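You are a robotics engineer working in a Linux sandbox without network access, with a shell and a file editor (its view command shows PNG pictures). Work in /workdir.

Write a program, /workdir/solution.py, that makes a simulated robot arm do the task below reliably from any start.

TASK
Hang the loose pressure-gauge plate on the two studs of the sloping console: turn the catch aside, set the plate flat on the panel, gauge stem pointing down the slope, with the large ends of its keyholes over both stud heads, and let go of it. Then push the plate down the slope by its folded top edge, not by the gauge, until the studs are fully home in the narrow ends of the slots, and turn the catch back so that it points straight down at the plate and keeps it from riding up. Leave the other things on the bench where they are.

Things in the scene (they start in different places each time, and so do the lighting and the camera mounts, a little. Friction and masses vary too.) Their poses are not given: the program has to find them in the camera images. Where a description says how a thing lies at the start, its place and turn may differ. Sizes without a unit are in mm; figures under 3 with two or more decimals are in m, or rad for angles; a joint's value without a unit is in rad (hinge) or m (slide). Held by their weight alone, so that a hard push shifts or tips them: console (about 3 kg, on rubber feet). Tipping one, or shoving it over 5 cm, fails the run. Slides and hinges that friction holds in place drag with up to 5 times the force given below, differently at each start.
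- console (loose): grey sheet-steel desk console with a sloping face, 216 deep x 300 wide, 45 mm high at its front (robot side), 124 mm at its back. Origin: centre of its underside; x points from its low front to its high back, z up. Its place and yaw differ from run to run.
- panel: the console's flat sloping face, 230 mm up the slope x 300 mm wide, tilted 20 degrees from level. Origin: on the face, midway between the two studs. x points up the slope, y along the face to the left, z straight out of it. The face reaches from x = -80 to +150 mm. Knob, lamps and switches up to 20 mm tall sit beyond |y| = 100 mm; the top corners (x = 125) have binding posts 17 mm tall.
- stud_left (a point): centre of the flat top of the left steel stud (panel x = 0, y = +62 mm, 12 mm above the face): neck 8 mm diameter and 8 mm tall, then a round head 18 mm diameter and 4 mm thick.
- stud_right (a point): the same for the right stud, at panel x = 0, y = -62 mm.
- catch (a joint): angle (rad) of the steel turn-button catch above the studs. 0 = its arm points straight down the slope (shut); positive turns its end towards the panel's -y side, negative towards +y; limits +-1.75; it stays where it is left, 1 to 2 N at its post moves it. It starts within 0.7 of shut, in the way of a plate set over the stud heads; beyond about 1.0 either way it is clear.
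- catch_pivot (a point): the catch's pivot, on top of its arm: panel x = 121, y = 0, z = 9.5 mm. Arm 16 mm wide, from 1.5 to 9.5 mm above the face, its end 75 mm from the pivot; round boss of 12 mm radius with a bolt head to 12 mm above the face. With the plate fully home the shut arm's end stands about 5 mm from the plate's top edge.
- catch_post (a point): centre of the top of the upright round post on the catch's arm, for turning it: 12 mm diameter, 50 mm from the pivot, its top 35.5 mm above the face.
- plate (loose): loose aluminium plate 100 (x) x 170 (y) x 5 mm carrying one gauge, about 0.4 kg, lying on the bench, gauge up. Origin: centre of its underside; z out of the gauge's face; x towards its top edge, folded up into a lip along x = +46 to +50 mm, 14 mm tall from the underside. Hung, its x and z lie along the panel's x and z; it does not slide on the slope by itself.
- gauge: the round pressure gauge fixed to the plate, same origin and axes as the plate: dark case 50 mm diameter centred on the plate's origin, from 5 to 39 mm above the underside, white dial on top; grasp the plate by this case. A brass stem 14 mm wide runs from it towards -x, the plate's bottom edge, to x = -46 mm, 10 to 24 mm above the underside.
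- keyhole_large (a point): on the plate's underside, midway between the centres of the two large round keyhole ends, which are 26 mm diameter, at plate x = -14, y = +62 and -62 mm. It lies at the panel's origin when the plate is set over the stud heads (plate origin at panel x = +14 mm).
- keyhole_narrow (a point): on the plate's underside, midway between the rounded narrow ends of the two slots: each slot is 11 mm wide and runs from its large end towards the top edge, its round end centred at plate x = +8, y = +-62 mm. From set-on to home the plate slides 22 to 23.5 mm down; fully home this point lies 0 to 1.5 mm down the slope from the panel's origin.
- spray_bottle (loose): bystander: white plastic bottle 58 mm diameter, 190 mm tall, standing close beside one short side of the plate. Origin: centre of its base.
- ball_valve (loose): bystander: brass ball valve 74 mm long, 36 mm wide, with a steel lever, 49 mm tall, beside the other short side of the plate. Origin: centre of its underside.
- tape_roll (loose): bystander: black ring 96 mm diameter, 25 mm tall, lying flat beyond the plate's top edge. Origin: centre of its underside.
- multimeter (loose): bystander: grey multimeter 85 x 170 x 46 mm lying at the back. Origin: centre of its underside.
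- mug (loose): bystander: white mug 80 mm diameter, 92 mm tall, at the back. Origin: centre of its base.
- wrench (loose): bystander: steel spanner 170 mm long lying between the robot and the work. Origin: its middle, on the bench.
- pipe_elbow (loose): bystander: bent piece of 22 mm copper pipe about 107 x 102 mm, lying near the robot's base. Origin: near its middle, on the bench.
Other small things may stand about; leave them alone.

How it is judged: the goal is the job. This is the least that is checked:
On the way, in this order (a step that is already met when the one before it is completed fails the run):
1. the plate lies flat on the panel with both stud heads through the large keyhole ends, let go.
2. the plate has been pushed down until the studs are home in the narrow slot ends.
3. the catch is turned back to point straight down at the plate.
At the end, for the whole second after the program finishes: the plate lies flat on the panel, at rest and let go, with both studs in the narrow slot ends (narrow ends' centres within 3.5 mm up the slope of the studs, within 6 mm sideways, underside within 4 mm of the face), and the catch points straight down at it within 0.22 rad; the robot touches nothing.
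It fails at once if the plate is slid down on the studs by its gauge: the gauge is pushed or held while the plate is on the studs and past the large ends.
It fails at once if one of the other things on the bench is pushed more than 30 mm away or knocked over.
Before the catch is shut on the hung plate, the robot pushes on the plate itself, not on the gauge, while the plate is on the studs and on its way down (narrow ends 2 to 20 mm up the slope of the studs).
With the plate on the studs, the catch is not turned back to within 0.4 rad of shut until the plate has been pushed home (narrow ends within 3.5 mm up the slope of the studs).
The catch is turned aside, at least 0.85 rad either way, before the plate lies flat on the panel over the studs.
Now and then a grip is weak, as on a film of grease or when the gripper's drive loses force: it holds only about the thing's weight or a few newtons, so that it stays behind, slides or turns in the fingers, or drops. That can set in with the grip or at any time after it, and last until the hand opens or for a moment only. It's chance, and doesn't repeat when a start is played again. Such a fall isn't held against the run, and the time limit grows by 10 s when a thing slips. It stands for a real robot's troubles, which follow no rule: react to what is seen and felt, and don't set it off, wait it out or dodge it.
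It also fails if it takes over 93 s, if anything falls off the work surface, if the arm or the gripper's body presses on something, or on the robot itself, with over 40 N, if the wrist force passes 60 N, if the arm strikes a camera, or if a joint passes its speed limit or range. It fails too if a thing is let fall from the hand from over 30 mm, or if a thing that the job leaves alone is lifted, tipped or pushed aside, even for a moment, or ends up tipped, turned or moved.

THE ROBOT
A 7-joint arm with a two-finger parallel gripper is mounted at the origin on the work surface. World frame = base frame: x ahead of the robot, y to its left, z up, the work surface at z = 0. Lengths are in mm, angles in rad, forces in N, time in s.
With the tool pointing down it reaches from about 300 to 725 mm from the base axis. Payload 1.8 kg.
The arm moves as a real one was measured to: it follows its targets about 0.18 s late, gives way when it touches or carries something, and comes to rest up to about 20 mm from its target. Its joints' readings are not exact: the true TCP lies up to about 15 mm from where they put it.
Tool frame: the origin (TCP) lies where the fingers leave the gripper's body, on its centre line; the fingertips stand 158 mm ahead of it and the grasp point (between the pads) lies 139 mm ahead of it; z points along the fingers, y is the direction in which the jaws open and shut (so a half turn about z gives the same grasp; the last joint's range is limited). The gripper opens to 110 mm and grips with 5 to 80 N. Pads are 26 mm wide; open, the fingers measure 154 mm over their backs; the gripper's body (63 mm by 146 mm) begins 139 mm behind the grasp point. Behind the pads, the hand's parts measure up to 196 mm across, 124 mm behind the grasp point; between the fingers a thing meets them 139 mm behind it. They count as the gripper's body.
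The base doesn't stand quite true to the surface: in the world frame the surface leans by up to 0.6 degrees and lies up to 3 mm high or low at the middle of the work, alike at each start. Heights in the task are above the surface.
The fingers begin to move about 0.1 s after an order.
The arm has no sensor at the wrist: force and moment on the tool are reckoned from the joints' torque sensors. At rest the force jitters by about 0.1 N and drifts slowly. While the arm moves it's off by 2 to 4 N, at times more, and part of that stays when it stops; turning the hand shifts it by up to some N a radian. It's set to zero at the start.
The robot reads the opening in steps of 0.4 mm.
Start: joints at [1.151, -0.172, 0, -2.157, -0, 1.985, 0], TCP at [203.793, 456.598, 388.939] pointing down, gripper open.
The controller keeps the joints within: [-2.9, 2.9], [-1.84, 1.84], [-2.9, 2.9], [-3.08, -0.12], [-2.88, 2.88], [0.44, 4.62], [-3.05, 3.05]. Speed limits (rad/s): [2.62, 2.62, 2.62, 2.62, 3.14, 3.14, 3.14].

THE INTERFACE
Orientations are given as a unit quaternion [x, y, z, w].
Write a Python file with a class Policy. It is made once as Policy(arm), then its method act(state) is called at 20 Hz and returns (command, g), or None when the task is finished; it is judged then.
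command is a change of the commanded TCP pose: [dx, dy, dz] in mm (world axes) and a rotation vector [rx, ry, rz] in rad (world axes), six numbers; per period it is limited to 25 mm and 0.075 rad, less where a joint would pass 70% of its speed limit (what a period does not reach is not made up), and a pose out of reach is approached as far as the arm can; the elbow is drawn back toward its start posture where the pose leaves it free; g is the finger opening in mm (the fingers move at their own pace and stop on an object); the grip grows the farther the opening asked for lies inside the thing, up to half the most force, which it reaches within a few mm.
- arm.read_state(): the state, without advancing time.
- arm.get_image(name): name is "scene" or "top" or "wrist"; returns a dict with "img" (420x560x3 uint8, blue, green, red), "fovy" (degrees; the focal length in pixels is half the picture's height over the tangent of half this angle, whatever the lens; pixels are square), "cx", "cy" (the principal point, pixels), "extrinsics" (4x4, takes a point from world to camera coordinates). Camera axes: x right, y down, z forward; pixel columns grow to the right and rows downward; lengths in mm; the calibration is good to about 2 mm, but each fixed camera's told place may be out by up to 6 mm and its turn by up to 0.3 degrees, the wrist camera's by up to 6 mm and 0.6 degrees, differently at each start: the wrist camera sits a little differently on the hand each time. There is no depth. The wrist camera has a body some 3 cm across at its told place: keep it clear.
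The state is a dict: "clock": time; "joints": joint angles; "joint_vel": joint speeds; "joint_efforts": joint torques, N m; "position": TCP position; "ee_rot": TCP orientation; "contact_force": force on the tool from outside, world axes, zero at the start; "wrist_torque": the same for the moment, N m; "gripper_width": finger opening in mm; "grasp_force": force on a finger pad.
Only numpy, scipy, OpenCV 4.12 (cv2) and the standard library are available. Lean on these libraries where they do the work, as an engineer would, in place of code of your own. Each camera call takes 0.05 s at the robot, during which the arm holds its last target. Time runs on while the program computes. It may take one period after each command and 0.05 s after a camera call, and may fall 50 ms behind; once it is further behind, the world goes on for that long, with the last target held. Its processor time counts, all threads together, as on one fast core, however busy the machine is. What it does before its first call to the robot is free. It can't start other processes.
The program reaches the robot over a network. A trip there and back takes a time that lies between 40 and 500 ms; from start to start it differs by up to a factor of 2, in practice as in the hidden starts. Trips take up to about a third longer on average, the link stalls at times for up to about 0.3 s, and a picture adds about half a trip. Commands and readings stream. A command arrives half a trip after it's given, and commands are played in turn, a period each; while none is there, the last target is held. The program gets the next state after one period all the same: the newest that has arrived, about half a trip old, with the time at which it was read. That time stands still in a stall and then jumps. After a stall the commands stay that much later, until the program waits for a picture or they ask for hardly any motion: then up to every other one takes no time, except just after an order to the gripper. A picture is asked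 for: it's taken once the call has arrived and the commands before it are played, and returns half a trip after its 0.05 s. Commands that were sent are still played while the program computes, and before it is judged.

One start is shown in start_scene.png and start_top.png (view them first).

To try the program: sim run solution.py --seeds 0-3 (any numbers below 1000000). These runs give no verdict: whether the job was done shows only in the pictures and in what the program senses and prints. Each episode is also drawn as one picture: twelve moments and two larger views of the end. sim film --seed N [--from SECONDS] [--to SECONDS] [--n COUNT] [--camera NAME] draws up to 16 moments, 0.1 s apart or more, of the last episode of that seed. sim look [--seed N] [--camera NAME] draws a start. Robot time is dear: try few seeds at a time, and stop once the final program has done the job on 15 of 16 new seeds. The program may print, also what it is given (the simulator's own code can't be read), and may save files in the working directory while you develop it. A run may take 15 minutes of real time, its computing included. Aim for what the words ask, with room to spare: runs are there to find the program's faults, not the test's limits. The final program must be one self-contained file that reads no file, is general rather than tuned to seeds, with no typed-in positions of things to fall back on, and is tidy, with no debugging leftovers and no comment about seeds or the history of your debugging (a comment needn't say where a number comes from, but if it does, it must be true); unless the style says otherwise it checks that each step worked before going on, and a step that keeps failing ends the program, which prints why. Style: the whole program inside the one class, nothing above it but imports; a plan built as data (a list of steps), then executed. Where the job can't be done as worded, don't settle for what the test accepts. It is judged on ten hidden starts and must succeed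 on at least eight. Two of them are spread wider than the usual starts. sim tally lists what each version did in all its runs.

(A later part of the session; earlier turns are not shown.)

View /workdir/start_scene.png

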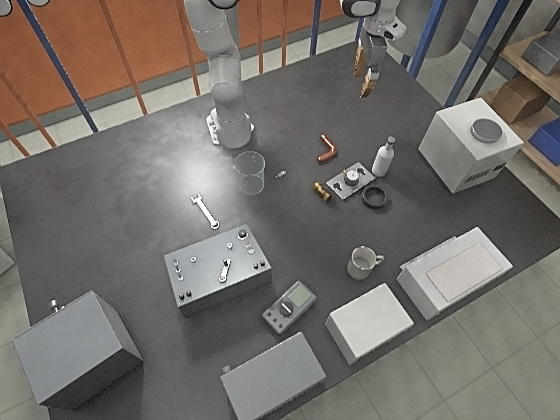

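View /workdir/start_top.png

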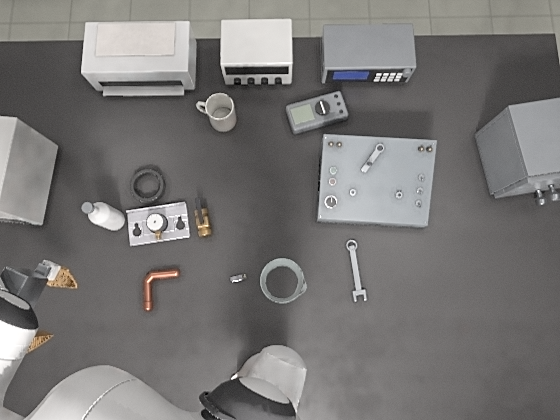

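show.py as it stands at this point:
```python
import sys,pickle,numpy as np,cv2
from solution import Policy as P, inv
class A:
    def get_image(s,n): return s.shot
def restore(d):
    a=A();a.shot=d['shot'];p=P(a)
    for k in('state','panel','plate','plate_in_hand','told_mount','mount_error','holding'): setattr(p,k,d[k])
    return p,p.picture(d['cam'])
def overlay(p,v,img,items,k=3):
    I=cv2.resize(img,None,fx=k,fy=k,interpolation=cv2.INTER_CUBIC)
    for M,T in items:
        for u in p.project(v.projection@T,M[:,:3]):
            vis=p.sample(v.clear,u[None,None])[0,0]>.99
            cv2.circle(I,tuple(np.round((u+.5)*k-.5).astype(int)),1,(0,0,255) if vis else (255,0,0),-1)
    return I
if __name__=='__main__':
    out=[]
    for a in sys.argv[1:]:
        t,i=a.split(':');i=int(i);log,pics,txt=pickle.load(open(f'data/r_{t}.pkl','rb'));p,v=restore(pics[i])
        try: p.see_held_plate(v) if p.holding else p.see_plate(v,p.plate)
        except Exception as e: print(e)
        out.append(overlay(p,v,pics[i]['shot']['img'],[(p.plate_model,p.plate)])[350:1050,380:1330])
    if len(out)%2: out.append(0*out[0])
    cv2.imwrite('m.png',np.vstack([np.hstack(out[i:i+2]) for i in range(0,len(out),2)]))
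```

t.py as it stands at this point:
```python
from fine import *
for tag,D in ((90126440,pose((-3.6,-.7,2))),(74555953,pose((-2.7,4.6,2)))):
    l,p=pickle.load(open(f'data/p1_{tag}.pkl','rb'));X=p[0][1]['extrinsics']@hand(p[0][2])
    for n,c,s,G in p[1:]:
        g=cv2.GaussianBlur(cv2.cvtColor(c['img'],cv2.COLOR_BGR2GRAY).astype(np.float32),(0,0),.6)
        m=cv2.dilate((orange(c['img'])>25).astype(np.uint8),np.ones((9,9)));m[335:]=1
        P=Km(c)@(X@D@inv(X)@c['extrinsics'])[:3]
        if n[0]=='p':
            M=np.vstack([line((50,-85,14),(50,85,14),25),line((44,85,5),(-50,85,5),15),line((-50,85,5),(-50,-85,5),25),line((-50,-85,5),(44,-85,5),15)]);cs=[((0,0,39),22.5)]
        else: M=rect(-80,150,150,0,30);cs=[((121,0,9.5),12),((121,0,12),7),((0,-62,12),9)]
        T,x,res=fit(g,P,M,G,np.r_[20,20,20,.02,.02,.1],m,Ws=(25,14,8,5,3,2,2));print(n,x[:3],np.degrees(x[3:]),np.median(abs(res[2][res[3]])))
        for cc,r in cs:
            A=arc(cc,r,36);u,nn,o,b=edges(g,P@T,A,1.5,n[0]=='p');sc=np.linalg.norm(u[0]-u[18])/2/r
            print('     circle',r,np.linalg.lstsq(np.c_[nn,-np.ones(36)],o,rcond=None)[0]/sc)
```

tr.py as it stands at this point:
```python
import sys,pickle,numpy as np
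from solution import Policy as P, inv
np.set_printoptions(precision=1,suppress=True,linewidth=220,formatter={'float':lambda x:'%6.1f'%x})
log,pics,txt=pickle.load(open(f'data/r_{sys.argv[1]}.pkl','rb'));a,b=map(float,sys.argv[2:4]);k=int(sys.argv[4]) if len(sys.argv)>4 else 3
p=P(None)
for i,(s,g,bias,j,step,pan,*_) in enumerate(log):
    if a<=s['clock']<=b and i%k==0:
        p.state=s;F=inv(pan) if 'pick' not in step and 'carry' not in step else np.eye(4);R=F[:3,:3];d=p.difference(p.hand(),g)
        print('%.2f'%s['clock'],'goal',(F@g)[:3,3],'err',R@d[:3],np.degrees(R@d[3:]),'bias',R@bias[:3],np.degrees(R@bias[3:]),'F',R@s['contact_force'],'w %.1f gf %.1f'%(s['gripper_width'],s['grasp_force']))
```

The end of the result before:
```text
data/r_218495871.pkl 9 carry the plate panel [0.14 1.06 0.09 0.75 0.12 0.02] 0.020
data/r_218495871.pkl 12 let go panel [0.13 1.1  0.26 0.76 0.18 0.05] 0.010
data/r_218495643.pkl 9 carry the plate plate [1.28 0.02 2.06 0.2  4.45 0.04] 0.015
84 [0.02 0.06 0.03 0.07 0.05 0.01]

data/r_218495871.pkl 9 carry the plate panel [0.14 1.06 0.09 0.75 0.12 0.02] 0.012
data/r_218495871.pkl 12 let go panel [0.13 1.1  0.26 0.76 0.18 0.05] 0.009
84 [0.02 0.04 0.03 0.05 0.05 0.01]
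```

```bash
cd /workdir; cat > t.py <<'E'
from show import *
import glob
np.set_printoptions(precision=2,suppress=True,linewidth=200)
out=[]
for f in sorted(glob.glob('data/r_*.pkl')):
    log,pics,txt=pickle.load(open(f,'rb'))
    for i in (4,):
        p,v=restore(pics[i]);p.see_panel(v)
        A=np.array([[0,-.25,160],[-.25,0,160],[0,0,17],[0,0,1.]]);H=v.projection@p.panel@A
        g=cv2.warpPerspective(v.grey,H,(1280,300),flags=cv2.WARP_INVERSE_MAP|cv2.INTER_CUBIC);w=cv2.warpPerspective(v.warmth,H,(1280,300),flags=cv2.WARP_INVERSE_MAP|cv2.INTER_CUBIC)
        n,l,st,c=cv2.connectedComponentsWithStats(((w>30)&(g>110)).astype(np.uint8))
        print(np.array(sorted([(160-c[k,0]/4,160-c[k,1]/4,np.sqrt(st[k,4]/np.pi)/4) for k in range(1,n) if st[k,4]>100])).ravel())
    p,v=restore(pics[9]);p.see_panel(v);out.append(overlay(p,v,pics[9]['shot']['img'],[(p.panel_model,p.panel)],2)[:700])
cv2.imwrite('m.png',np.vstack([np.hstack(out[1:3]),np.hstack(out[3:5])]))
E
python3 t.py; python3 tr.py 218495658 28 42 4
```

View /workdir/m.png

```text
[-129.82  124.95    3.48 -107.84  124.98    3.43  107.81  124.96    3.08  129.61  124.93    2.93]
[-129.65  124.81    3.38 -107.65  124.9     3.44  108.14  124.92    3.5   130.02  124.96    3.55]
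[-129.57  125.03    2.76 -107.76  125.17    2.62  107.67  124.9     2.99  129.51  124.83    2.76]
[-129.72  124.77    3.23 -107.75  124.69    3.43  107.73  124.88    3.1   129.62  124.91    3.21]
[-129.34  125.35    3.23 -107.36  125.34    3.26  108.07  124.88    3.19  129.83  124.81    2.84]
28.09 goal [  16.2    0.1   38.7] err [  -0.4   -1.5   18.4] [   0.1    0.0    0.0] bias [  -3.2    3.7    2.3] [   0.3    0.2   -0.1] F [  -3.9   -3.9   -4.8] w 46.1 gf 40.0
28.29 goal [  16.5    0.1   33.1] err [   2.1    1.2   14.9] [   0.2   -0.3    0.1] bias [  -3.6    3.7    2.1] [   0.3    0.2   -0.2] F [  -1.0   -2.9   -5.3] w 46.1 gf 40.0
28.49 goal [  16.5    0.1   33.1] err [  -0.4    1.3    3.4] [   0.1    0.0    0.1] bias [  -3.9    3.3    2.1] [   0.3    0.3   -0.2] F [  -2.2   -1.6   -5.4] w 46.1 gf 40.0
28.69 goal [  16.5    0.1   33.1] err [  -4.4    1.1   -1.2] [   0.1    0.6    0.0] bias [  -3.1    3.0    2.2] [   0.3    0.2   -0.2] F [  -1.2   -1.2   -5.7] w 46.1 gf 40.0
28.89 goal [  16.5    0.1   33.1] err [  -2.1   -1.0    0.5] [  -0.1    0.3   -0.0] bias [  -2.3    3.1    2.3] [   0.3    0.1   -0.2] F [  -1.2   -1.6   -6.6] w 46.1 gf 40.0
29.09 goal [  16.5    0.1   33.1] err [  -0.2   -1.5    1.4] [  -0.1    0.0   -0.0] bias [  -2.1    3.4    2.0] [   0.3    0.1   -0.2] F [  -1.5   -2.2   -5.8] w 46.1 gf 40.0
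29.28 goal [  16.5    0.1   33.1] err [   0.2   -1.1    1.2] [  -0.1   -0.0    0.0] bias [  -2.2    3.7    1.7] [   0.3    0.1   -0.2] F [  -2.3   -1.7   -5.5] w 46.1 gf 40.0
29.50 goal [  16.5    0.1   33.1] err [   0.2   -0.7    0.7] [  -0.1   -0.0    0.0] bias [  -2.2    3.9    1.5] [   0.3    0.1   -0.2] F [  -1.5   -1.7   -5.3] w 46.1 gf 40.0
29.85 goal [  16.3   -0.1   32.0] err [   0.2   -0.7    1.2] [  -0.1   -0.0   -0.0] bias [  -2.3    4.1    1.4] [   0.4    0.1   -0.2] F [  -1.2   -1.5   -4.8] w 46.1 gf 40.0
30.06 goal [  16.3   -0.0   28.7] err [   0.3   -0.7    4.2] [  -0.1   -0.1   -0.0] bias [  -2.3    4.2    1.3] [   0.4    0.1   -0.2] F [  -0.8   -1.6   -4.3] w 46.1 gf 40.0
30.26 goal [  16.4    0.0   24.1] err [   0.3    0.2    7.3] [  -0.0   -0.1   -0.0] bias [  -2.4    4.3    1.3] [   0.4    0.1   -0.2] F [  -1.0   -2.3   -4.6] w 46.1 gf 40.0
30.46 goal [  16.4    0.0   19.3] err [   0.2    0.7    8.5] [   0.0   -0.2    0.0] bias [  -2.5    4.1    1.3] [   0.4    0.2   -0.2] F [  -1.4   -3.2   -5.5] w 46.1 gf 40.0
30.66 goal [  16.4    0.1   15.2] err [  -0.0    0.8    7.6] [   0.0   -0.1    0.0] bias [  -2.5    4.0    1.3] [   0.4    0.2   -0.2] F [  -2.4   -2.3   -5.5] w 46.1 gf 40.0
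30.86 goal [  16.5    0.1   13.1] err [  -0.3    0.7    4.7] [   0.0   -0.0    0.0] bias [  -2.5    3.8    1.3] [   0.3    0.2   -0.2] F [  -2.0   -2.0   -4.0] w 46.1 gf 40.0
31.06 goal [  16.5    0.1   13.0] err [  -0.4    0.3    1.1] [   0.0    0.1    0.0] bias [  -2.5    3.7    1.3] [   0.3    0.2   -0.2] F [  -1.5   -2.0   -4.5] w 46.1 gf 40.0
31.26 goal [  16.5    0.1   13.0] err [  -0.4    0.1    0.2] [   0.0    0.1    0.0] bias [  -2.5    3.7    1.3] [   0.3    0.2   -0.2] F [  -2.5   -0.3    1.1] w 46.1 gf 40.0
31.46 goal [  16.5    0.1   13.0] err [  -0.5    0.2    0.1] [  -0.0    0.1    0.0] bias [  -2.5    3.7    1.3] [   0.3    0.2   -0.2] F [  -1.8   -0.1    4.5] w 46.1 gf 40.0
31.83 goal [  16.5   -0.0   13.0] err [  -0.6    0.2    0.1] [  -0.0    0.1    0.0] bias [  -2.5    3.7    1.3] [   0.3    0.2   -0.2] F [  -0.6   -1.3    3.1] w 46.1 gf 40.0
32.03 goal [  16.5   -0.0   13.0] err [  -0.6    0.2    0.1] [   0.0    0.1    0.0] bias [  -2.5    3.7    1.3] [   0.3    0.2   -0.2] F [   0.3   -2.0   -0.5] w 51.0 gf 0.0
32.23 goal [  16.5   -0.0   13.0] err [  -1.2    0.1   -0.4] [   0.0    0.2   -0.0] bias [  -2.5    3.7    1.3] [   0.3    0.2   -0.2] F [   0.1   -2.1   -0.9] w 67.7 gf 0.0
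32.43 goal [  16.4    0.0   20.0] err [  -1.3   -0.0   -7.7] [   0.0    0.2   -0.0] bias [  -2.5    3.7    1.3] [   0.3    0.2   -0.2] F [  -0.8   -2.3   -0.9] w 68.0 gf 0.0
32.63 goal [  16.1    0.1   41.1] err [  -1.0    0.0  -28.2] [  -0.0    0.2    0.0] bias [  -2.5    3.7    1.3] [   0.3    0.2   -0.2] F [  -1.0   -2.6   -1.2] w 68.0 gf 0.0
32.83 goal [  15.9    0.1   57.1] err [  -1.8   -0.0  -34.3] [   0.2    0.6    0.0] bias [  -2.5    3.7    1.3] [   0.3    0.2   -0.2] F [  -0.1   -2.4   -2.2] w 68.0 gf 0.0
33.03 goal [  19.4    0.0   61.4] err [  -3.1   -1.1  -16.2] [   0.2   -0.3   -0.2] bias [  -2.4    3.8    1.5] [   0.3    0.2   -0.2] F [   0.1   -0.2   -1.7] w 68.0 gf 0.0
33.23 goal [  20.0    0.0   62.0] err [  -0.1   -1.5   -1.0] [   0.1   -0.9   -0.1] bias [  -2.7    4.2    1.6] [   0.3    0.2   -0.2] F [  -0.6   -2.2   -2.4] w 68.0 gf 0.0
33.43 goal [  20.0    0.0   62.0] err [   1.5    0.7    1.4] [  -0.1   -0.5    0.0] bias [  -3.0    4.2    1.3] [   0.3    0.4   -0.2] F [  -0.7   -3.6   -1.8] w 68.0 gf 0.0
33.79 goal [  24.2    0.8   61.0] err [  -3.4    1.0    0.4] [  -0.0   -0.0    0.0] bias [  -3.2    3.8    1.1] [   0.3    0.5   -0.2] F [  -1.1   -2.3   -2.8] w 68.0 gf 0.0
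33.99 goal [  46.5    0.6   56.3] err [ -25.3    0.7    4.2] [   0.0    0.0    0.1] bias [  -3.2    3.7    1.3] [   0.3    0.4   -0.2] F [  -1.7   -2.0   -2.2] w 58.6 gf 0.0
34.19 goal [  73.5    0.3   50.7] err [ -41.2    2.0    9.2] [  -0.1   -0.1    0.1] bias [  -3.2    3.6    1.3] [   0.3    0.4   -0.2] F [  -0.6   -2.2   -1.0] w 55.9 gf 0.0
34.39 goal [  86.6    0.2   48.0] err [ -28.9    2.4    9.4] [  -0.1   -0.3   -0.1] bias [  -3.3    3.5    1.2] [   0.3    0.5   -0.2] F [  -1.2   -1.8   -0.0] w 55.9 gf 0.0
34.59 goal [  86.6    0.2   48.0] err [  -4.3    2.9    3.1] [  -0.0   -0.4   -0.0] bias [  -3.1    3.1    0.7] [   0.3    0.5   -0.2] F [  -1.0   -1.9   -2.5] w 55.9 gf 0.0
34.79 goal [  86.6    0.2   48.0] err [   2.4    1.1   -2.3] [   0.1   -0.1    0.1] bias [  -3.4    2.6    0.8] [   0.3    0.6   -0.2] F [   0.4   -2.2   -1.4] w 55.9 gf 0.0
34.99 goal [  86.6    0.2   48.0] err [   2.1    0.5   -3.3] [   0.1    0.0    0.1] bias [  -4.0    2.5    1.6] [   0.3    0.6   -0.2] F [  -0.1   -2.6   -1.8] w 55.9 gf 0.0
35.19 goal [  86.6    0.2   48.0] err [   1.4    0.2   -2.8] [   0.1    0.1    0.1] bias [  -4.4    2.4    2.4] [   0.2    0.5   -0.2] F [   0.1   -2.3   -1.6] w 55.9 gf 0.0
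35.39 goal [  86.6    0.2   46.7] err [   1.1   -0.3   -0.1] [   0.1    0.1    0.0] bias [  -4.7    2.4    2.8] [   0.2    0.5   -0.2] F [  -0.6   -2.4   -0.8] w 55.9 gf 0.0
35.59 goal [  86.6    0.2   37.8] err [   1.1   -0.7    9.4] [   0.1    0.0    0.0] bias [  -4.9    2.5    3.0] [   0.2    0.5   -0.2] F [   0.1   -2.5   -0.9] w 55.9 gf 0.0
35.79 goal [  86.6    0.2   24.8] err [  -0.7   -0.2   19.7] [   0.2    0.1   -0.1] bias [  -4.9    2.6    3.0] [   0.2    0.5   -0.2] F [   1.2   -3.2   -0.3] w 55.9 gf 0.0
35.98 goal [  86.6    0.2   12.4] err [  -1.5    0.1   22.9] [   0.2   -0.0   -0.1] bias [  -4.7    2.6    3.0] [   0.1    0.5   -0.2] F [  -0.7   -2.5   -1.3] w 55.9 gf 0.0
36.19 goal [  86.6    0.2    5.3] err [  -2.7    0.2   15.2] [   0.1    0.0   -0.1] bias [  -4.4    2.6    3.0] [   0.1    0.5   -0.2] F [  -1.4   -1.9   -1.1] w 55.9 gf 0.0
36.38 goal [  86.6    0.2    5.0] err [  -3.4    0.1    4.3] [   0.0    0.2   -0.1] bias [  -3.7    2.5    3.2] [   0.1    0.5   -0.2] F [  -0.9   -0.3   -0.6] w 55.9 gf 0.0
36.59 goal [  86.6    0.2    5.0] err [  -3.4   -0.5   -0.5] [   0.1    0.4   -0.1] bias [  -2.9    2.6    3.2] [   0.1    0.4   -0.2] F [  -0.1   -1.7   -1.6] w 55.9 gf 0.0
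36.79 goal [  86.6    0.2    5.0] err [  -1.6   -1.5    0.2] [   0.0    0.2   -0.1] bias [  -2.4    2.9    3.2] [   0.1    0.3   -0.2] F [  -0.5   -2.8   -1.2] w 55.9 gf 0.0
36.99 goal [  85.2    0.2    5.0] err [   0.8   -1.4    0.4] [  -0.0    0.1   -0.1] bias [  -2.1    3.2    3.1] [   0.1    0.3   -0.1] F [  -0.5   -2.6   -1.3] w 55.9 gf 0.0
37.19 goal [  81.4    0.2    5.0] err [   5.2   -0.5    0.3] [   0.1    0.0   -0.0] bias [  -2.1    3.4    3.1] [   0.1    0.3   -0.1] F [   0.4   -2.0   -1.4] w 55.9 gf 0.0
37.39 goal [  76.0    0.2    5.0] err [   9.5   -0.0   -0.4] [   0.1   -0.0    0.0] bias [  -2.1    3.5    3.1] [   0.1    0.3   -0.1] F [   0.9   -2.5   -0.6] w 55.9 gf 0.0
37.59 goal [  69.8    0.0    5.0] err [  11.4    0.2   -1.2] [   0.1   -0.0    0.0] bias [  -2.2    3.5    3.3] [   0.0    0.3   -0.1] F [   1.5   -2.1   -1.9] w 55.9 gf 0.0
37.79 goal [  63.6    0.0    5.0] err [  12.2   -0.0   -1.1] [   0.1   -0.1    0.0] bias [  -2.1    3.5    3.5] [   0.0    0.3   -0.1] F [   0.4   -2.7   -1.8] w 55.9 gf 0.6
37.99 goal [  58.3    0.0    5.0] err [  12.6    0.0   -0.6] [   0.0   -0.1    0.0] bias [  -2.2    3.5    3.7] [   0.0    0.3   -0.2] F [  -0.7   -2.1   -1.5] w 55.9 gf 0.2
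38.19 goal [  54.4    0.0    5.0] err [  10.2    0.3   -0.5] [   0.0   -0.1    0.0] bias [  -2.5    3.5    3.8] [   0.0    0.4   -0.2] F [  -0.0   -4.4   -1.2] w 55.9 gf 0.3
38.39 goal [  53.0    0.0    5.0] err [   6.4    0.5   -0.4] [  -0.0   -0.0    0.0] bias [  -2.7    3.4    3.9] [   0.0    0.4   -0.2] F [   1.0   -3.5   -2.2] w 55.9 gf 0.3
38.59 goal [  53.0    0.0    5.0] err [   3.3    0.7   -0.1] [  -0.0    0.0    0.0] bias [  -2.7    3.4    3.9] [   0.0    0.4   -0.2] F [   0.8   -4.0   -2.1] w 55.9 gf 0.3
38.79 goal [  53.0    0.0    5.0] err [   0.2    0.9   -0.4] [   0.0    0.2   -0.0] bias [  -2.7    3.4    3.9] [   0.0    0.4   -0.2] F [   4.0   -2.8   -1.7] w 55.9 gf 2.0
38.99 goal [  53.0    0.0    5.0] err [  -0.6    1.0   -0.3] [   0.0    0.2   -0.0] bias [  -2.7    3.4    3.9] [   0.0    0.4   -0.2] F [   6.7   -2.2   -1.5] w 55.9 gf 3.2
39.19 goal [  53.0    0.0    5.0] err [  -1.2    0.9   -0.4] [   0.0    0.2   -0.1] bias [  -2.7    3.4    3.9] [   0.0    0.4   -0.2] F [   8.8   -2.1   -0.7] w 55.9 gf 4.0
39.39 goal [  53.0    0.0    5.0] err [  -1.2    0.9   -0.4] [   0.0    0.2   -0.1] bias [  -2.7    3.4    3.9] [   0.0    0.4   -0.2] F [   8.8   -1.9   -0.8] w 55.9 gf 4.1
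39.59 goal [  58.8    0.0    5.0] err [  -5.3    0.9    0.5] [  -0.1    0.0   -0.0] bias [  -2.7    3.4    3.9] [   0.0    0.4   -0.2] F [   2.5   -2.4   -1.4] w 55.9 gf 1.2
39.79 goal [  58.8    0.0   17.2] err [  -2.2    0.6  -10.7] [  -0.2   -0.1    0.0] bias [  -2.8    3.2    3.7] [   0.0    0.4   -0.2] F [  -0.9   -3.1    0.4] w 55.9 gf 0.0
39.99 goal [  58.8    0.0   39.8] err [  -1.1    0.4  -30.8] [  -0.2    0.1    0.0] bias [  -2.7    3.1    3.7] [   0.1    0.4   -0.2] F [  -1.0   -3.7   -0.7] w 67.7 gf 0.0
40.19 goal [  58.8    0.0   52.0] err [  -3.0   -0.7  -28.8] [   0.0    0.4   -0.0] bias [  -2.5    3.2    3.7] [   0.1    0.4   -0.2] F [  -1.3   -2.6   -2.1] w 68.0 gf 0.0
40.39 goal [  47.2   -0.0   55.0] err [  11.6   -1.3   -8.4] [   0.0    0.1   -0.0] bias [  -2.3    3.3    3.6] [   0.1    0.3   -0.2] F [  -0.2   -3.5   -1.7] w 68.0 gf 0.0
40.59 goal [  27.1   -0.0   60.2] err [  32.9   -3.6   -2.6] [  -0.4   -0.7   -0.1] bias [  -2.6    3.7    3.2] [   0.1    0.4   -0.2] F [   0.9   -2.5   -0.7] w 68.0 gf 0.0
40.79 goal [  20.0    0.0   62.0] err [  21.3   -3.8   -5.0] [  -0.1   -0.1   -0.1] bias [  -2.6    4.1    3.0] [   0.1    0.4   -0.2] F [  -0.6   -2.0   -0.6] w 68.0 gf 0.0
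40.99 goal [  20.0    0.0   62.0] err [   3.2   -4.0   -2.3] [  -0.0    0.1   -0.3] bias [  -2.5    4.9    3.2] [   0.1    0.4   -0.1] F [  -0.1   -4.5   -1.3] w 68.0 gf 0.0
41.19 goal [  20.0    0.0   62.0] err [   1.3   -0.9    0.5] [  -0.1   -0.1   -0.2] bias [  -2.7    5.4    3.3] [   0.2    0.4   -0.0] F [  -0.3   -3.0   -2.2] w 68.0 gf 0.0
41.58 goal [  27.4   -3.9   61.2] err [  -5.6    4.0    1.7] [  -0.3   -0.6   -3.7] bias [  -3.0    5.4    3.1] [   0.2    0.4   -0.0] F [  -0.3   -2.4   -2.9] w 68.0 gf 0.0
41.78 goal [  45.3  -13.1   59.0] err [ -23.3   13.3    4.2] [  -0.4   -1.2  -11.3] bias [  -3.2    5.3    2.9] [   0.2    0.4   -0.1] F [  -1.6   -2.7   -1.6] w 35.9 gf 0.0
41.98 goal [  68.5  -25.0   56.1] err [ -37.3   20.2    8.6] [  -0.3   -1.0  -17.2] bias [  -3.2    5.2    2.7] [   0.2    0.4   -0.2] F [  -1.6   -2.5   -0.4] w 34.0 gf 0.0
```

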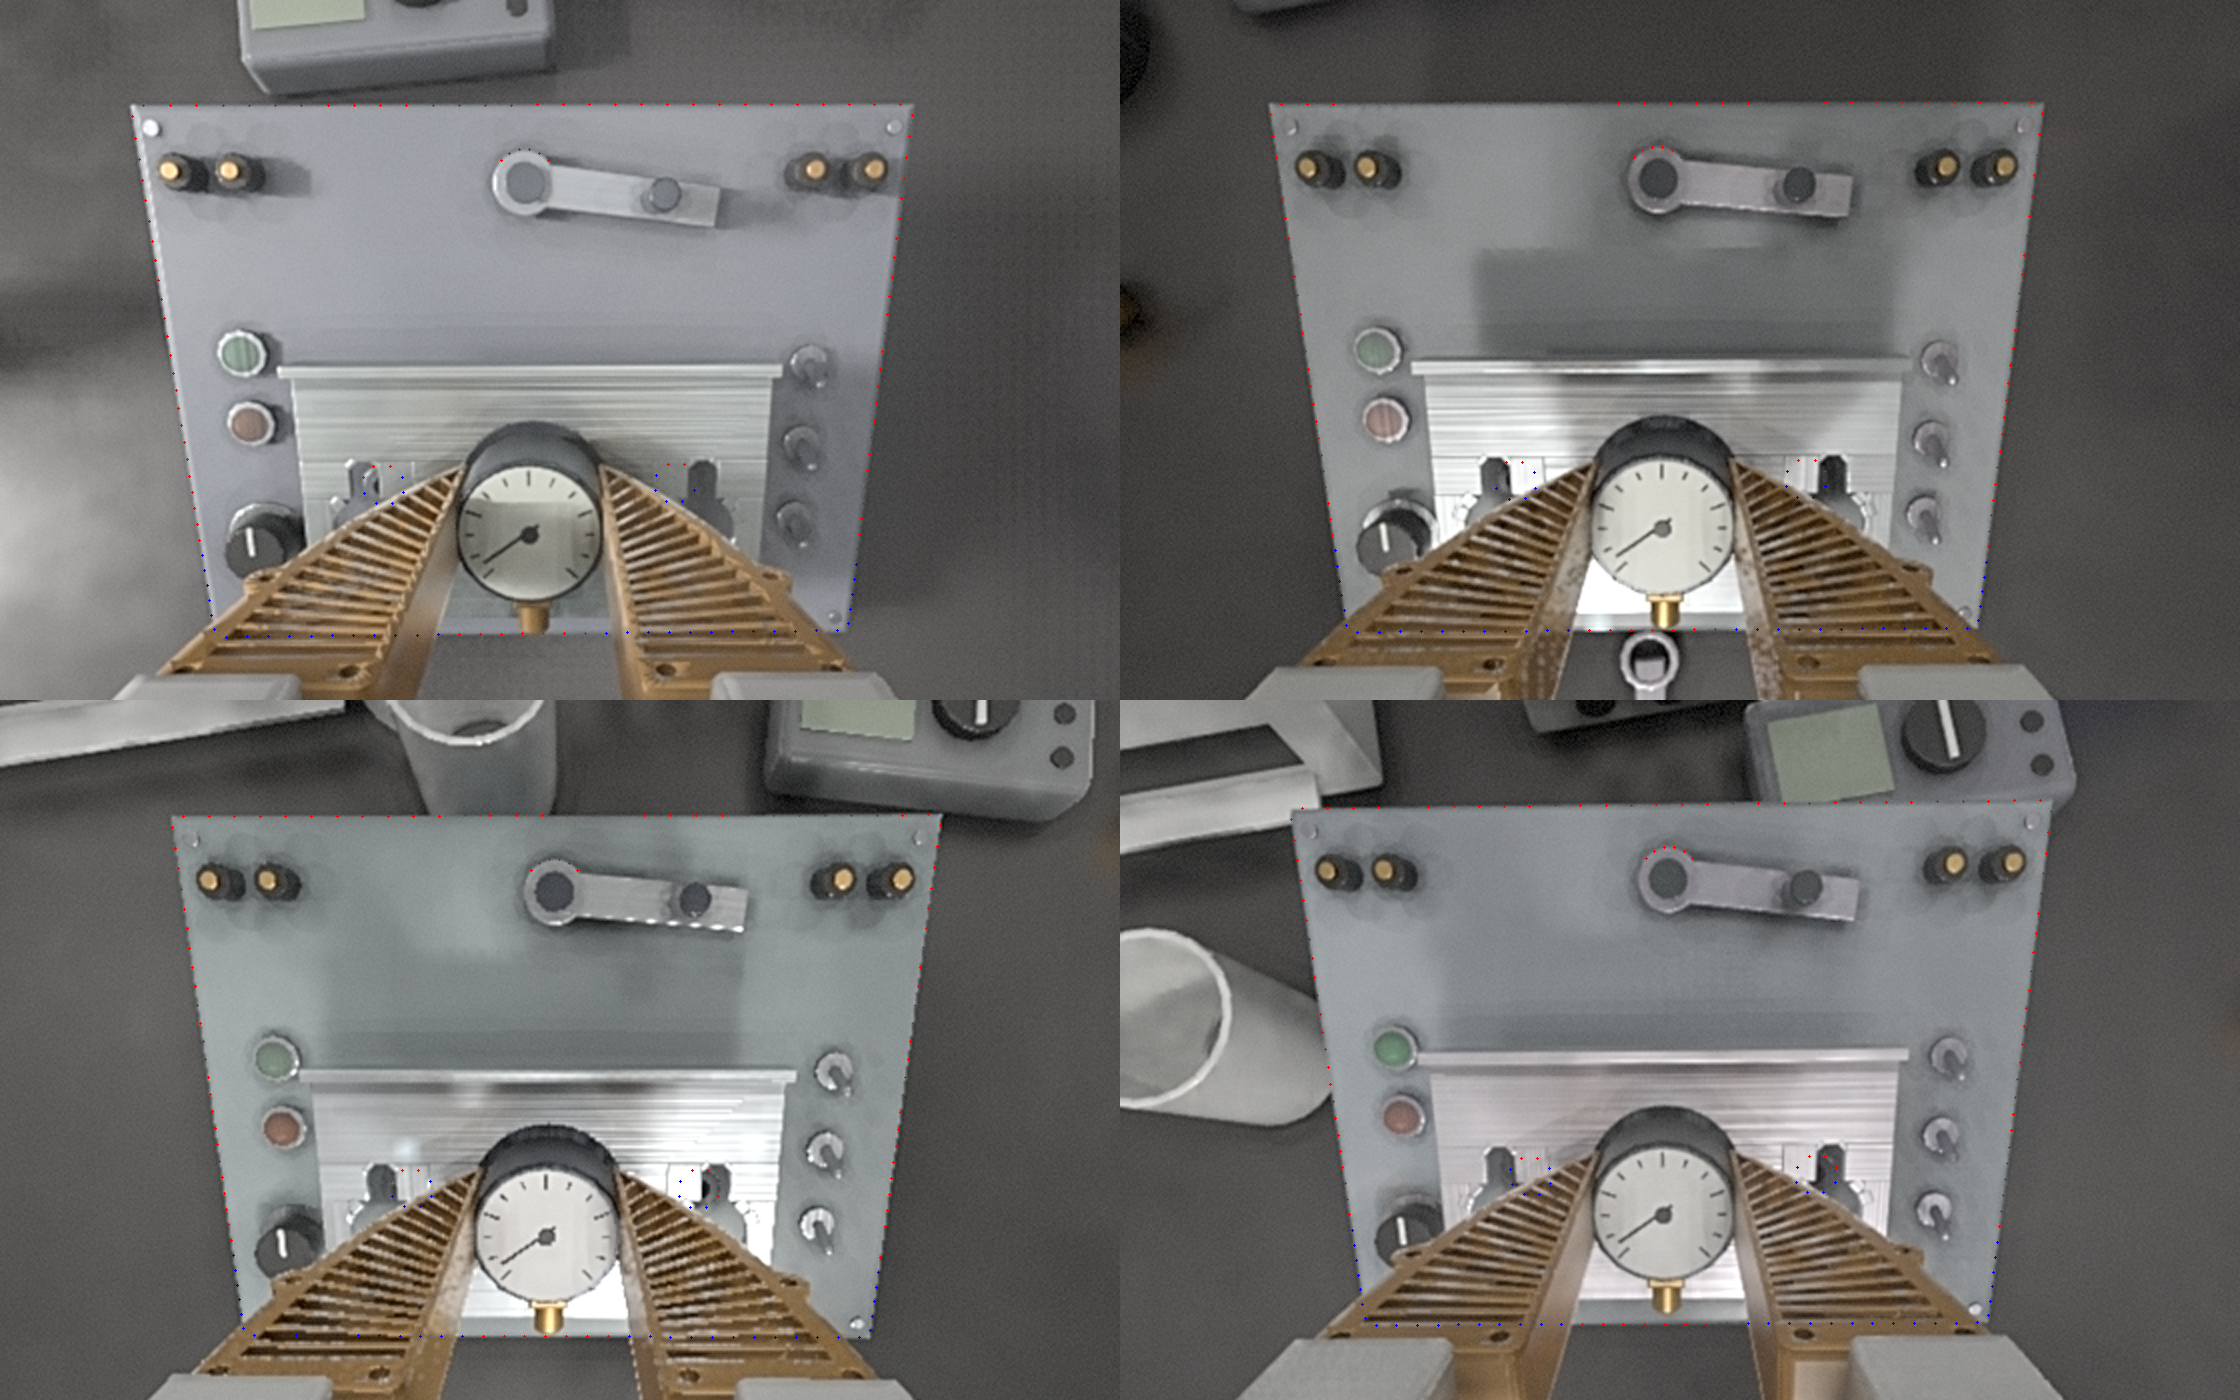

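```bash
cd /workdir; grep -h mount data/r_*.txt; grep inhand data/r_218495658.txt; python3 tr.py 218495658 18.5 27 4 | cut -c1-60,130-
```

```text
  0.03   mount [array([-3.23, -0.62,  3.14,  0.  ,  0.  ,  0.01])] 0.93
  2.80   mount [array([-3.43, -0.73,  3.17,  0.  ,  0.  ,  0.01])] 0.96
  0.03   mount [array([-2.33,  4.54,  2.57,  0.  ,  0.  ,  0.  ])] 0.91
  3.84   mount [array([-2.36,  4.66,  2.79,  0.  ,  0.  ,  0.  ])] 0.98
  0.02   mount [array([0.11, 0.75, 4.48, 0.  , 0.  , 0.  ])] 0.81
  4.17   mount [array([0.03, 0.66, 4.02, 0.  , 0.  , 0.  ])] 0.91
  0.03   mount [array([-4.12, -0.46,  1.57, -0.  ,  0.  , -0.  ])] 0.95
  2.62   mount [array([-4.58, -0.73,  0.51, -0.  ,  0.  , -0.  ])] 0.93
  0.03   mount [array([ 1.04,  0.6 , -3.32,  0.  ,  0.  ,  0.  ])] 0.82
  3.08   mount [array([ 0.68,  0.65, -4.29, -0.  ,  0.  ,  0.01])] 0.88
 19.23   plate [590.06 140.55   5.8  -42.07  -1.05   0.43] 0.99 inhand [ -3.74   0.53 -60.51   0.36   0.09   0.08]
 22.48   plate [591.76 141.67  27.99 -41.95  -0.96   0.49] 1.0 inhand [ -1.98  -0.37 -12.73   0.12   0.4   -0.06]
 27.53   plate [ 431.25 -286.97  119.32    1.84  -19.47   -0.86] 0.98 inhand [ -2.67  -0.08 -14.05   0.13   0.71   0.15]
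 29.59   plate [ 444.73 -285.34   99.29    1.75  -20.32   -0.98] 0.97 inhand [ -2.65  -0.08 -13.96   0.15   0.76   0.04]
 31.56   plate [ 451.11 -284.33   80.12    1.76  -20.05   -0.54] 0.97 inhand [ -2.65  -0.02 -13.95   0.15   0.89   0.23]
 33.58   plate [ 450.54 -285.18   80.46    1.67  -19.8    -0.53] 0.99 inhand [ -7.9   -2.54 -62.91  -0.18   0.65   0.07]
 41.23   plate [ 428.56 -285.27   72.28    1.54  -19.37   -0.37] 0.94 inhand [-32.01   0.61 -63.63  -0.07   1.     0.32]
 51.52   plate [ 428.66 -285.28   72.03    1.65  -19.46   -0.53] 0.96 inhand [-30.03   1.17 -64.8    0.17   0.94   0.46]
18.62 goal [ 591.2  137.3   66.7] err [  -2.8    2.4   21.2]-0.4] F [   0.4   -1.9   -2.4] w 68.0 gf 0.0
18.82 goal [ 591.2  137.3   66.7] err [  -1.8    1.2   -3.0]-0.4] F [   0.8   -2.6   -3.1] w 68.0 gf 0.0
19.02 goal [ 591.2  137.3   66.7] err [  -1.3    0.5   -3.9]-0.3] F [  -0.5   -3.7   -2.0] w 68.0 gf 0.0
19.23 goal [ 591.2  137.3   66.4] err [  -0.1    0.8   -0.7]-0.3] F [  -1.5   -3.6   -1.5] w 68.0 gf 0.0
19.57 goal [ 591.0  137.8   60.0] err [   0.6    0.1    7.2]-0.3] F [  -1.1   -4.2   -1.2] w 68.0 gf 0.0
19.77 goal [ 590.7  138.5   48.1] err [   0.9   -1.1   17.7]-0.3] F [  -0.4   -4.2   -0.5] w 68.0 gf 0.0
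19.98 goal [ 590.3  139.4   34.4] err [   0.7   -1.6   23.8]-0.3] F [  -0.0   -1.5    0.5] w 68.0 gf 0.0
20.18 goal [ 590.0  140.2   22.5] err [   0.0   -1.5   21.8]-0.3] F [  -1.0   -3.9   -0.4] w 68.0 gf 0.0
20.38 goal [ 589.9  140.6   16.1] err [  -0.5   -1.0   13.5]-0.3] F [  -2.0   -2.3   -1.9] w 68.0 gf 0.0
20.57 goal [ 589.9  140.6   15.8] err [  -0.8   -0.4    3.3]-0.3] F [   0.2   -3.4   -2.3] w 68.0 gf 0.0
20.77 goal [ 589.9  140.6   15.8] err [  -0.7   -0.3   -0.2]-0.2] F [  -0.9   -3.6   -1.3] w 68.0 gf 0.0
20.98 goal [ 589.9  140.6   15.8] err [  -0.2   -0.2   -0.3]-0.2] F [  -0.4   -3.3   -1.5] w 65.0 gf 0.0
21.17 goal [ 589.9  140.6   15.8] err [   0.2   -0.0   -0.4]-0.2] F [  -2.8   -4.2    1.4] w 47.2 gf 40.0
21.38 goal [ 589.9  140.6   16.1] err [   0.2   -0.0   -0.6]-0.2] F [  -1.2   -3.9   -1.3] w 46.5 gf 35.6
21.57 goal [ 589.9  140.6   22.2] err [   0.5   -0.0   -6.0]-0.2] F [  -1.3   -4.0   -4.8] w 46.5 gf 32.3
21.77 goal [ 589.9  140.6   31.4] err [   2.0   -0.3  -11.3]-0.2] F [  -0.1   -3.4   -5.1] w 46.1 gf 40.0
21.98 goal [ 589.9  140.6   37.5] err [   4.2   -0.2  -10.3]-0.2] F [  -0.4   -3.0   -6.4] w 46.1 gf 40.0
22.18 goal [ 589.9  140.6   37.8] err [   5.0   -0.1   -1.6]-0.2] F [  -0.3   -4.2   -6.5] w 46.1 gf 40.0
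22.37 goal [ 589.9  140.6   37.8] err [   4.6   -0.0    3.3]-0.2] F [  -0.2   -2.9   -4.8] w 46.1 gf 40.0
22.73 goal [ 589.9  140.6   43.7] err [   1.7   -0.1   -4.1]-0.2] F [  -0.5   -3.2   -5.2] w 46.1 gf 40.0
22.93 goal [ 589.9  140.6   66.6] err [   1.4   -0.1  -26.8]-0.2] F [   0.6   -2.9   -6.0] w 46.1 gf 40.0
23.13 goal [ 589.9  140.6  100.7] err [   1.2   -0.5  -50.4]-0.2] F [  -1.3   -2.3   -7.5] w 46.1 gf 40.0
23.33 goal [ 589.9  140.6  139.7] err [   2.6   -0.6  -59.9]-0.2] F [   0.4   -4.8   -6.7] w 46.1 gf 40.0
23.53 goal [ 589.9  140.6  177.1] err [   3.1   -0.6  -56.5]-0.2] F [  -0.9   -3.0   -7.9] w 46.1 gf 40.0
23.73 goal [ 589.9  140.6  206.5] err [   2.2   -0.7  -44.5]-0.2] F [  -0.9   -2.1   -5.4] w 46.1 gf 40.0
23.93 goal [ 589.9  140.6  221.3] err [   1.0   -0.9  -26.0]-0.2] F [  -0.6   -2.9   -5.8] w 46.1 gf 40.0
24.13 goal [ 587.7  134.7  222.0] err [   2.9    5.1   -1.6]-0.2] F [  -0.1   -2.2   -6.7] w 46.1 gf 40.0
24.33 goal [ 578.7  110.5  222.0] err [  12.3   28.5    5.0]-0.2] F [  -2.0   -0.6   -5.5] w 46.1 gf 40.0
24.53 goal [ 564.2   71.4  222.0] err [  24.2   53.6    1.4]-0.2] F [   0.4   -3.1   -6.5] w 46.1 gf 40.0
24.73 goal [ 545.7   21.5  222.0] err [  35.7   72.4   -0.9]-0.2] F [  -0.2   -2.6   -7.4] w 46.1 gf 40.0
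24.93 goal [ 524.7  -35.1  222.0] err [  42.7   81.6    0.6]-0.2] F [   0.8   -1.8   -7.0] w 46.1 gf 40.0
25.12 goal [ 502.8  -94.2  222.0] err [  45.5   85.2    2.4]-0.2] F [   0.1   -2.5   -5.8] w 46.1 gf 40.0
25.32 goal [ 481.5 -151.8  222.0] err [  42.6   80.7    3.0]-0.2] F [   0.7   -4.0   -5.2] w 46.1 gf 40.0
25.53 goal [ 462.2 -203.8  222.0] err [  34.5   68.7    2.7]-0.2] F [  -0.5   -2.1   -6.3] w 46.1 gf 40.0
25.73 goal [ 446.6 -246.0  222.0] err [  24.3   54.9    2.3]-0.2] F [  -0.4   -2.1   -5.4] w 46.1 gf 40.0
25.93 goal [ 436.1 -274.3  222.0] err [  13.3   40.0    1.7]-0.1] F [   0.1   -2.5   -5.6] w 46.1 gf 40.0
26.13 goal [ 432.2 -284.6  222.0] err [   0.8   15.7    1.2]-0.1] F [   0.0   -1.7   -5.8] w 46.1 gf 40.0
26.33 goal [ 432.2 -284.6  212.1] err [  -7.2   -1.9   10.0] 0.1] F [  -1.3   -2.7   -6.3] w 46.1 gf 40.0
26.53 goal [ 432.2 -284.6  189.0] err [  -5.9   -4.2   31.7] 0.1] F [   0.9   -1.9   -5.3] w 46.1 gf 40.0
26.73 goal [ 432.2 -284.6  162.3] err [  -1.5   -2.3   44.9] 0.1] F [  -0.1   -3.9   -5.5] w 46.1 gf 40.0
26.93 goal [ 432.2 -284.6  141.6] err [  -1.0   -1.0   38.6] 0.1] F [   0.8   -2.4   -4.8] w 46.1 gf 40.0
```

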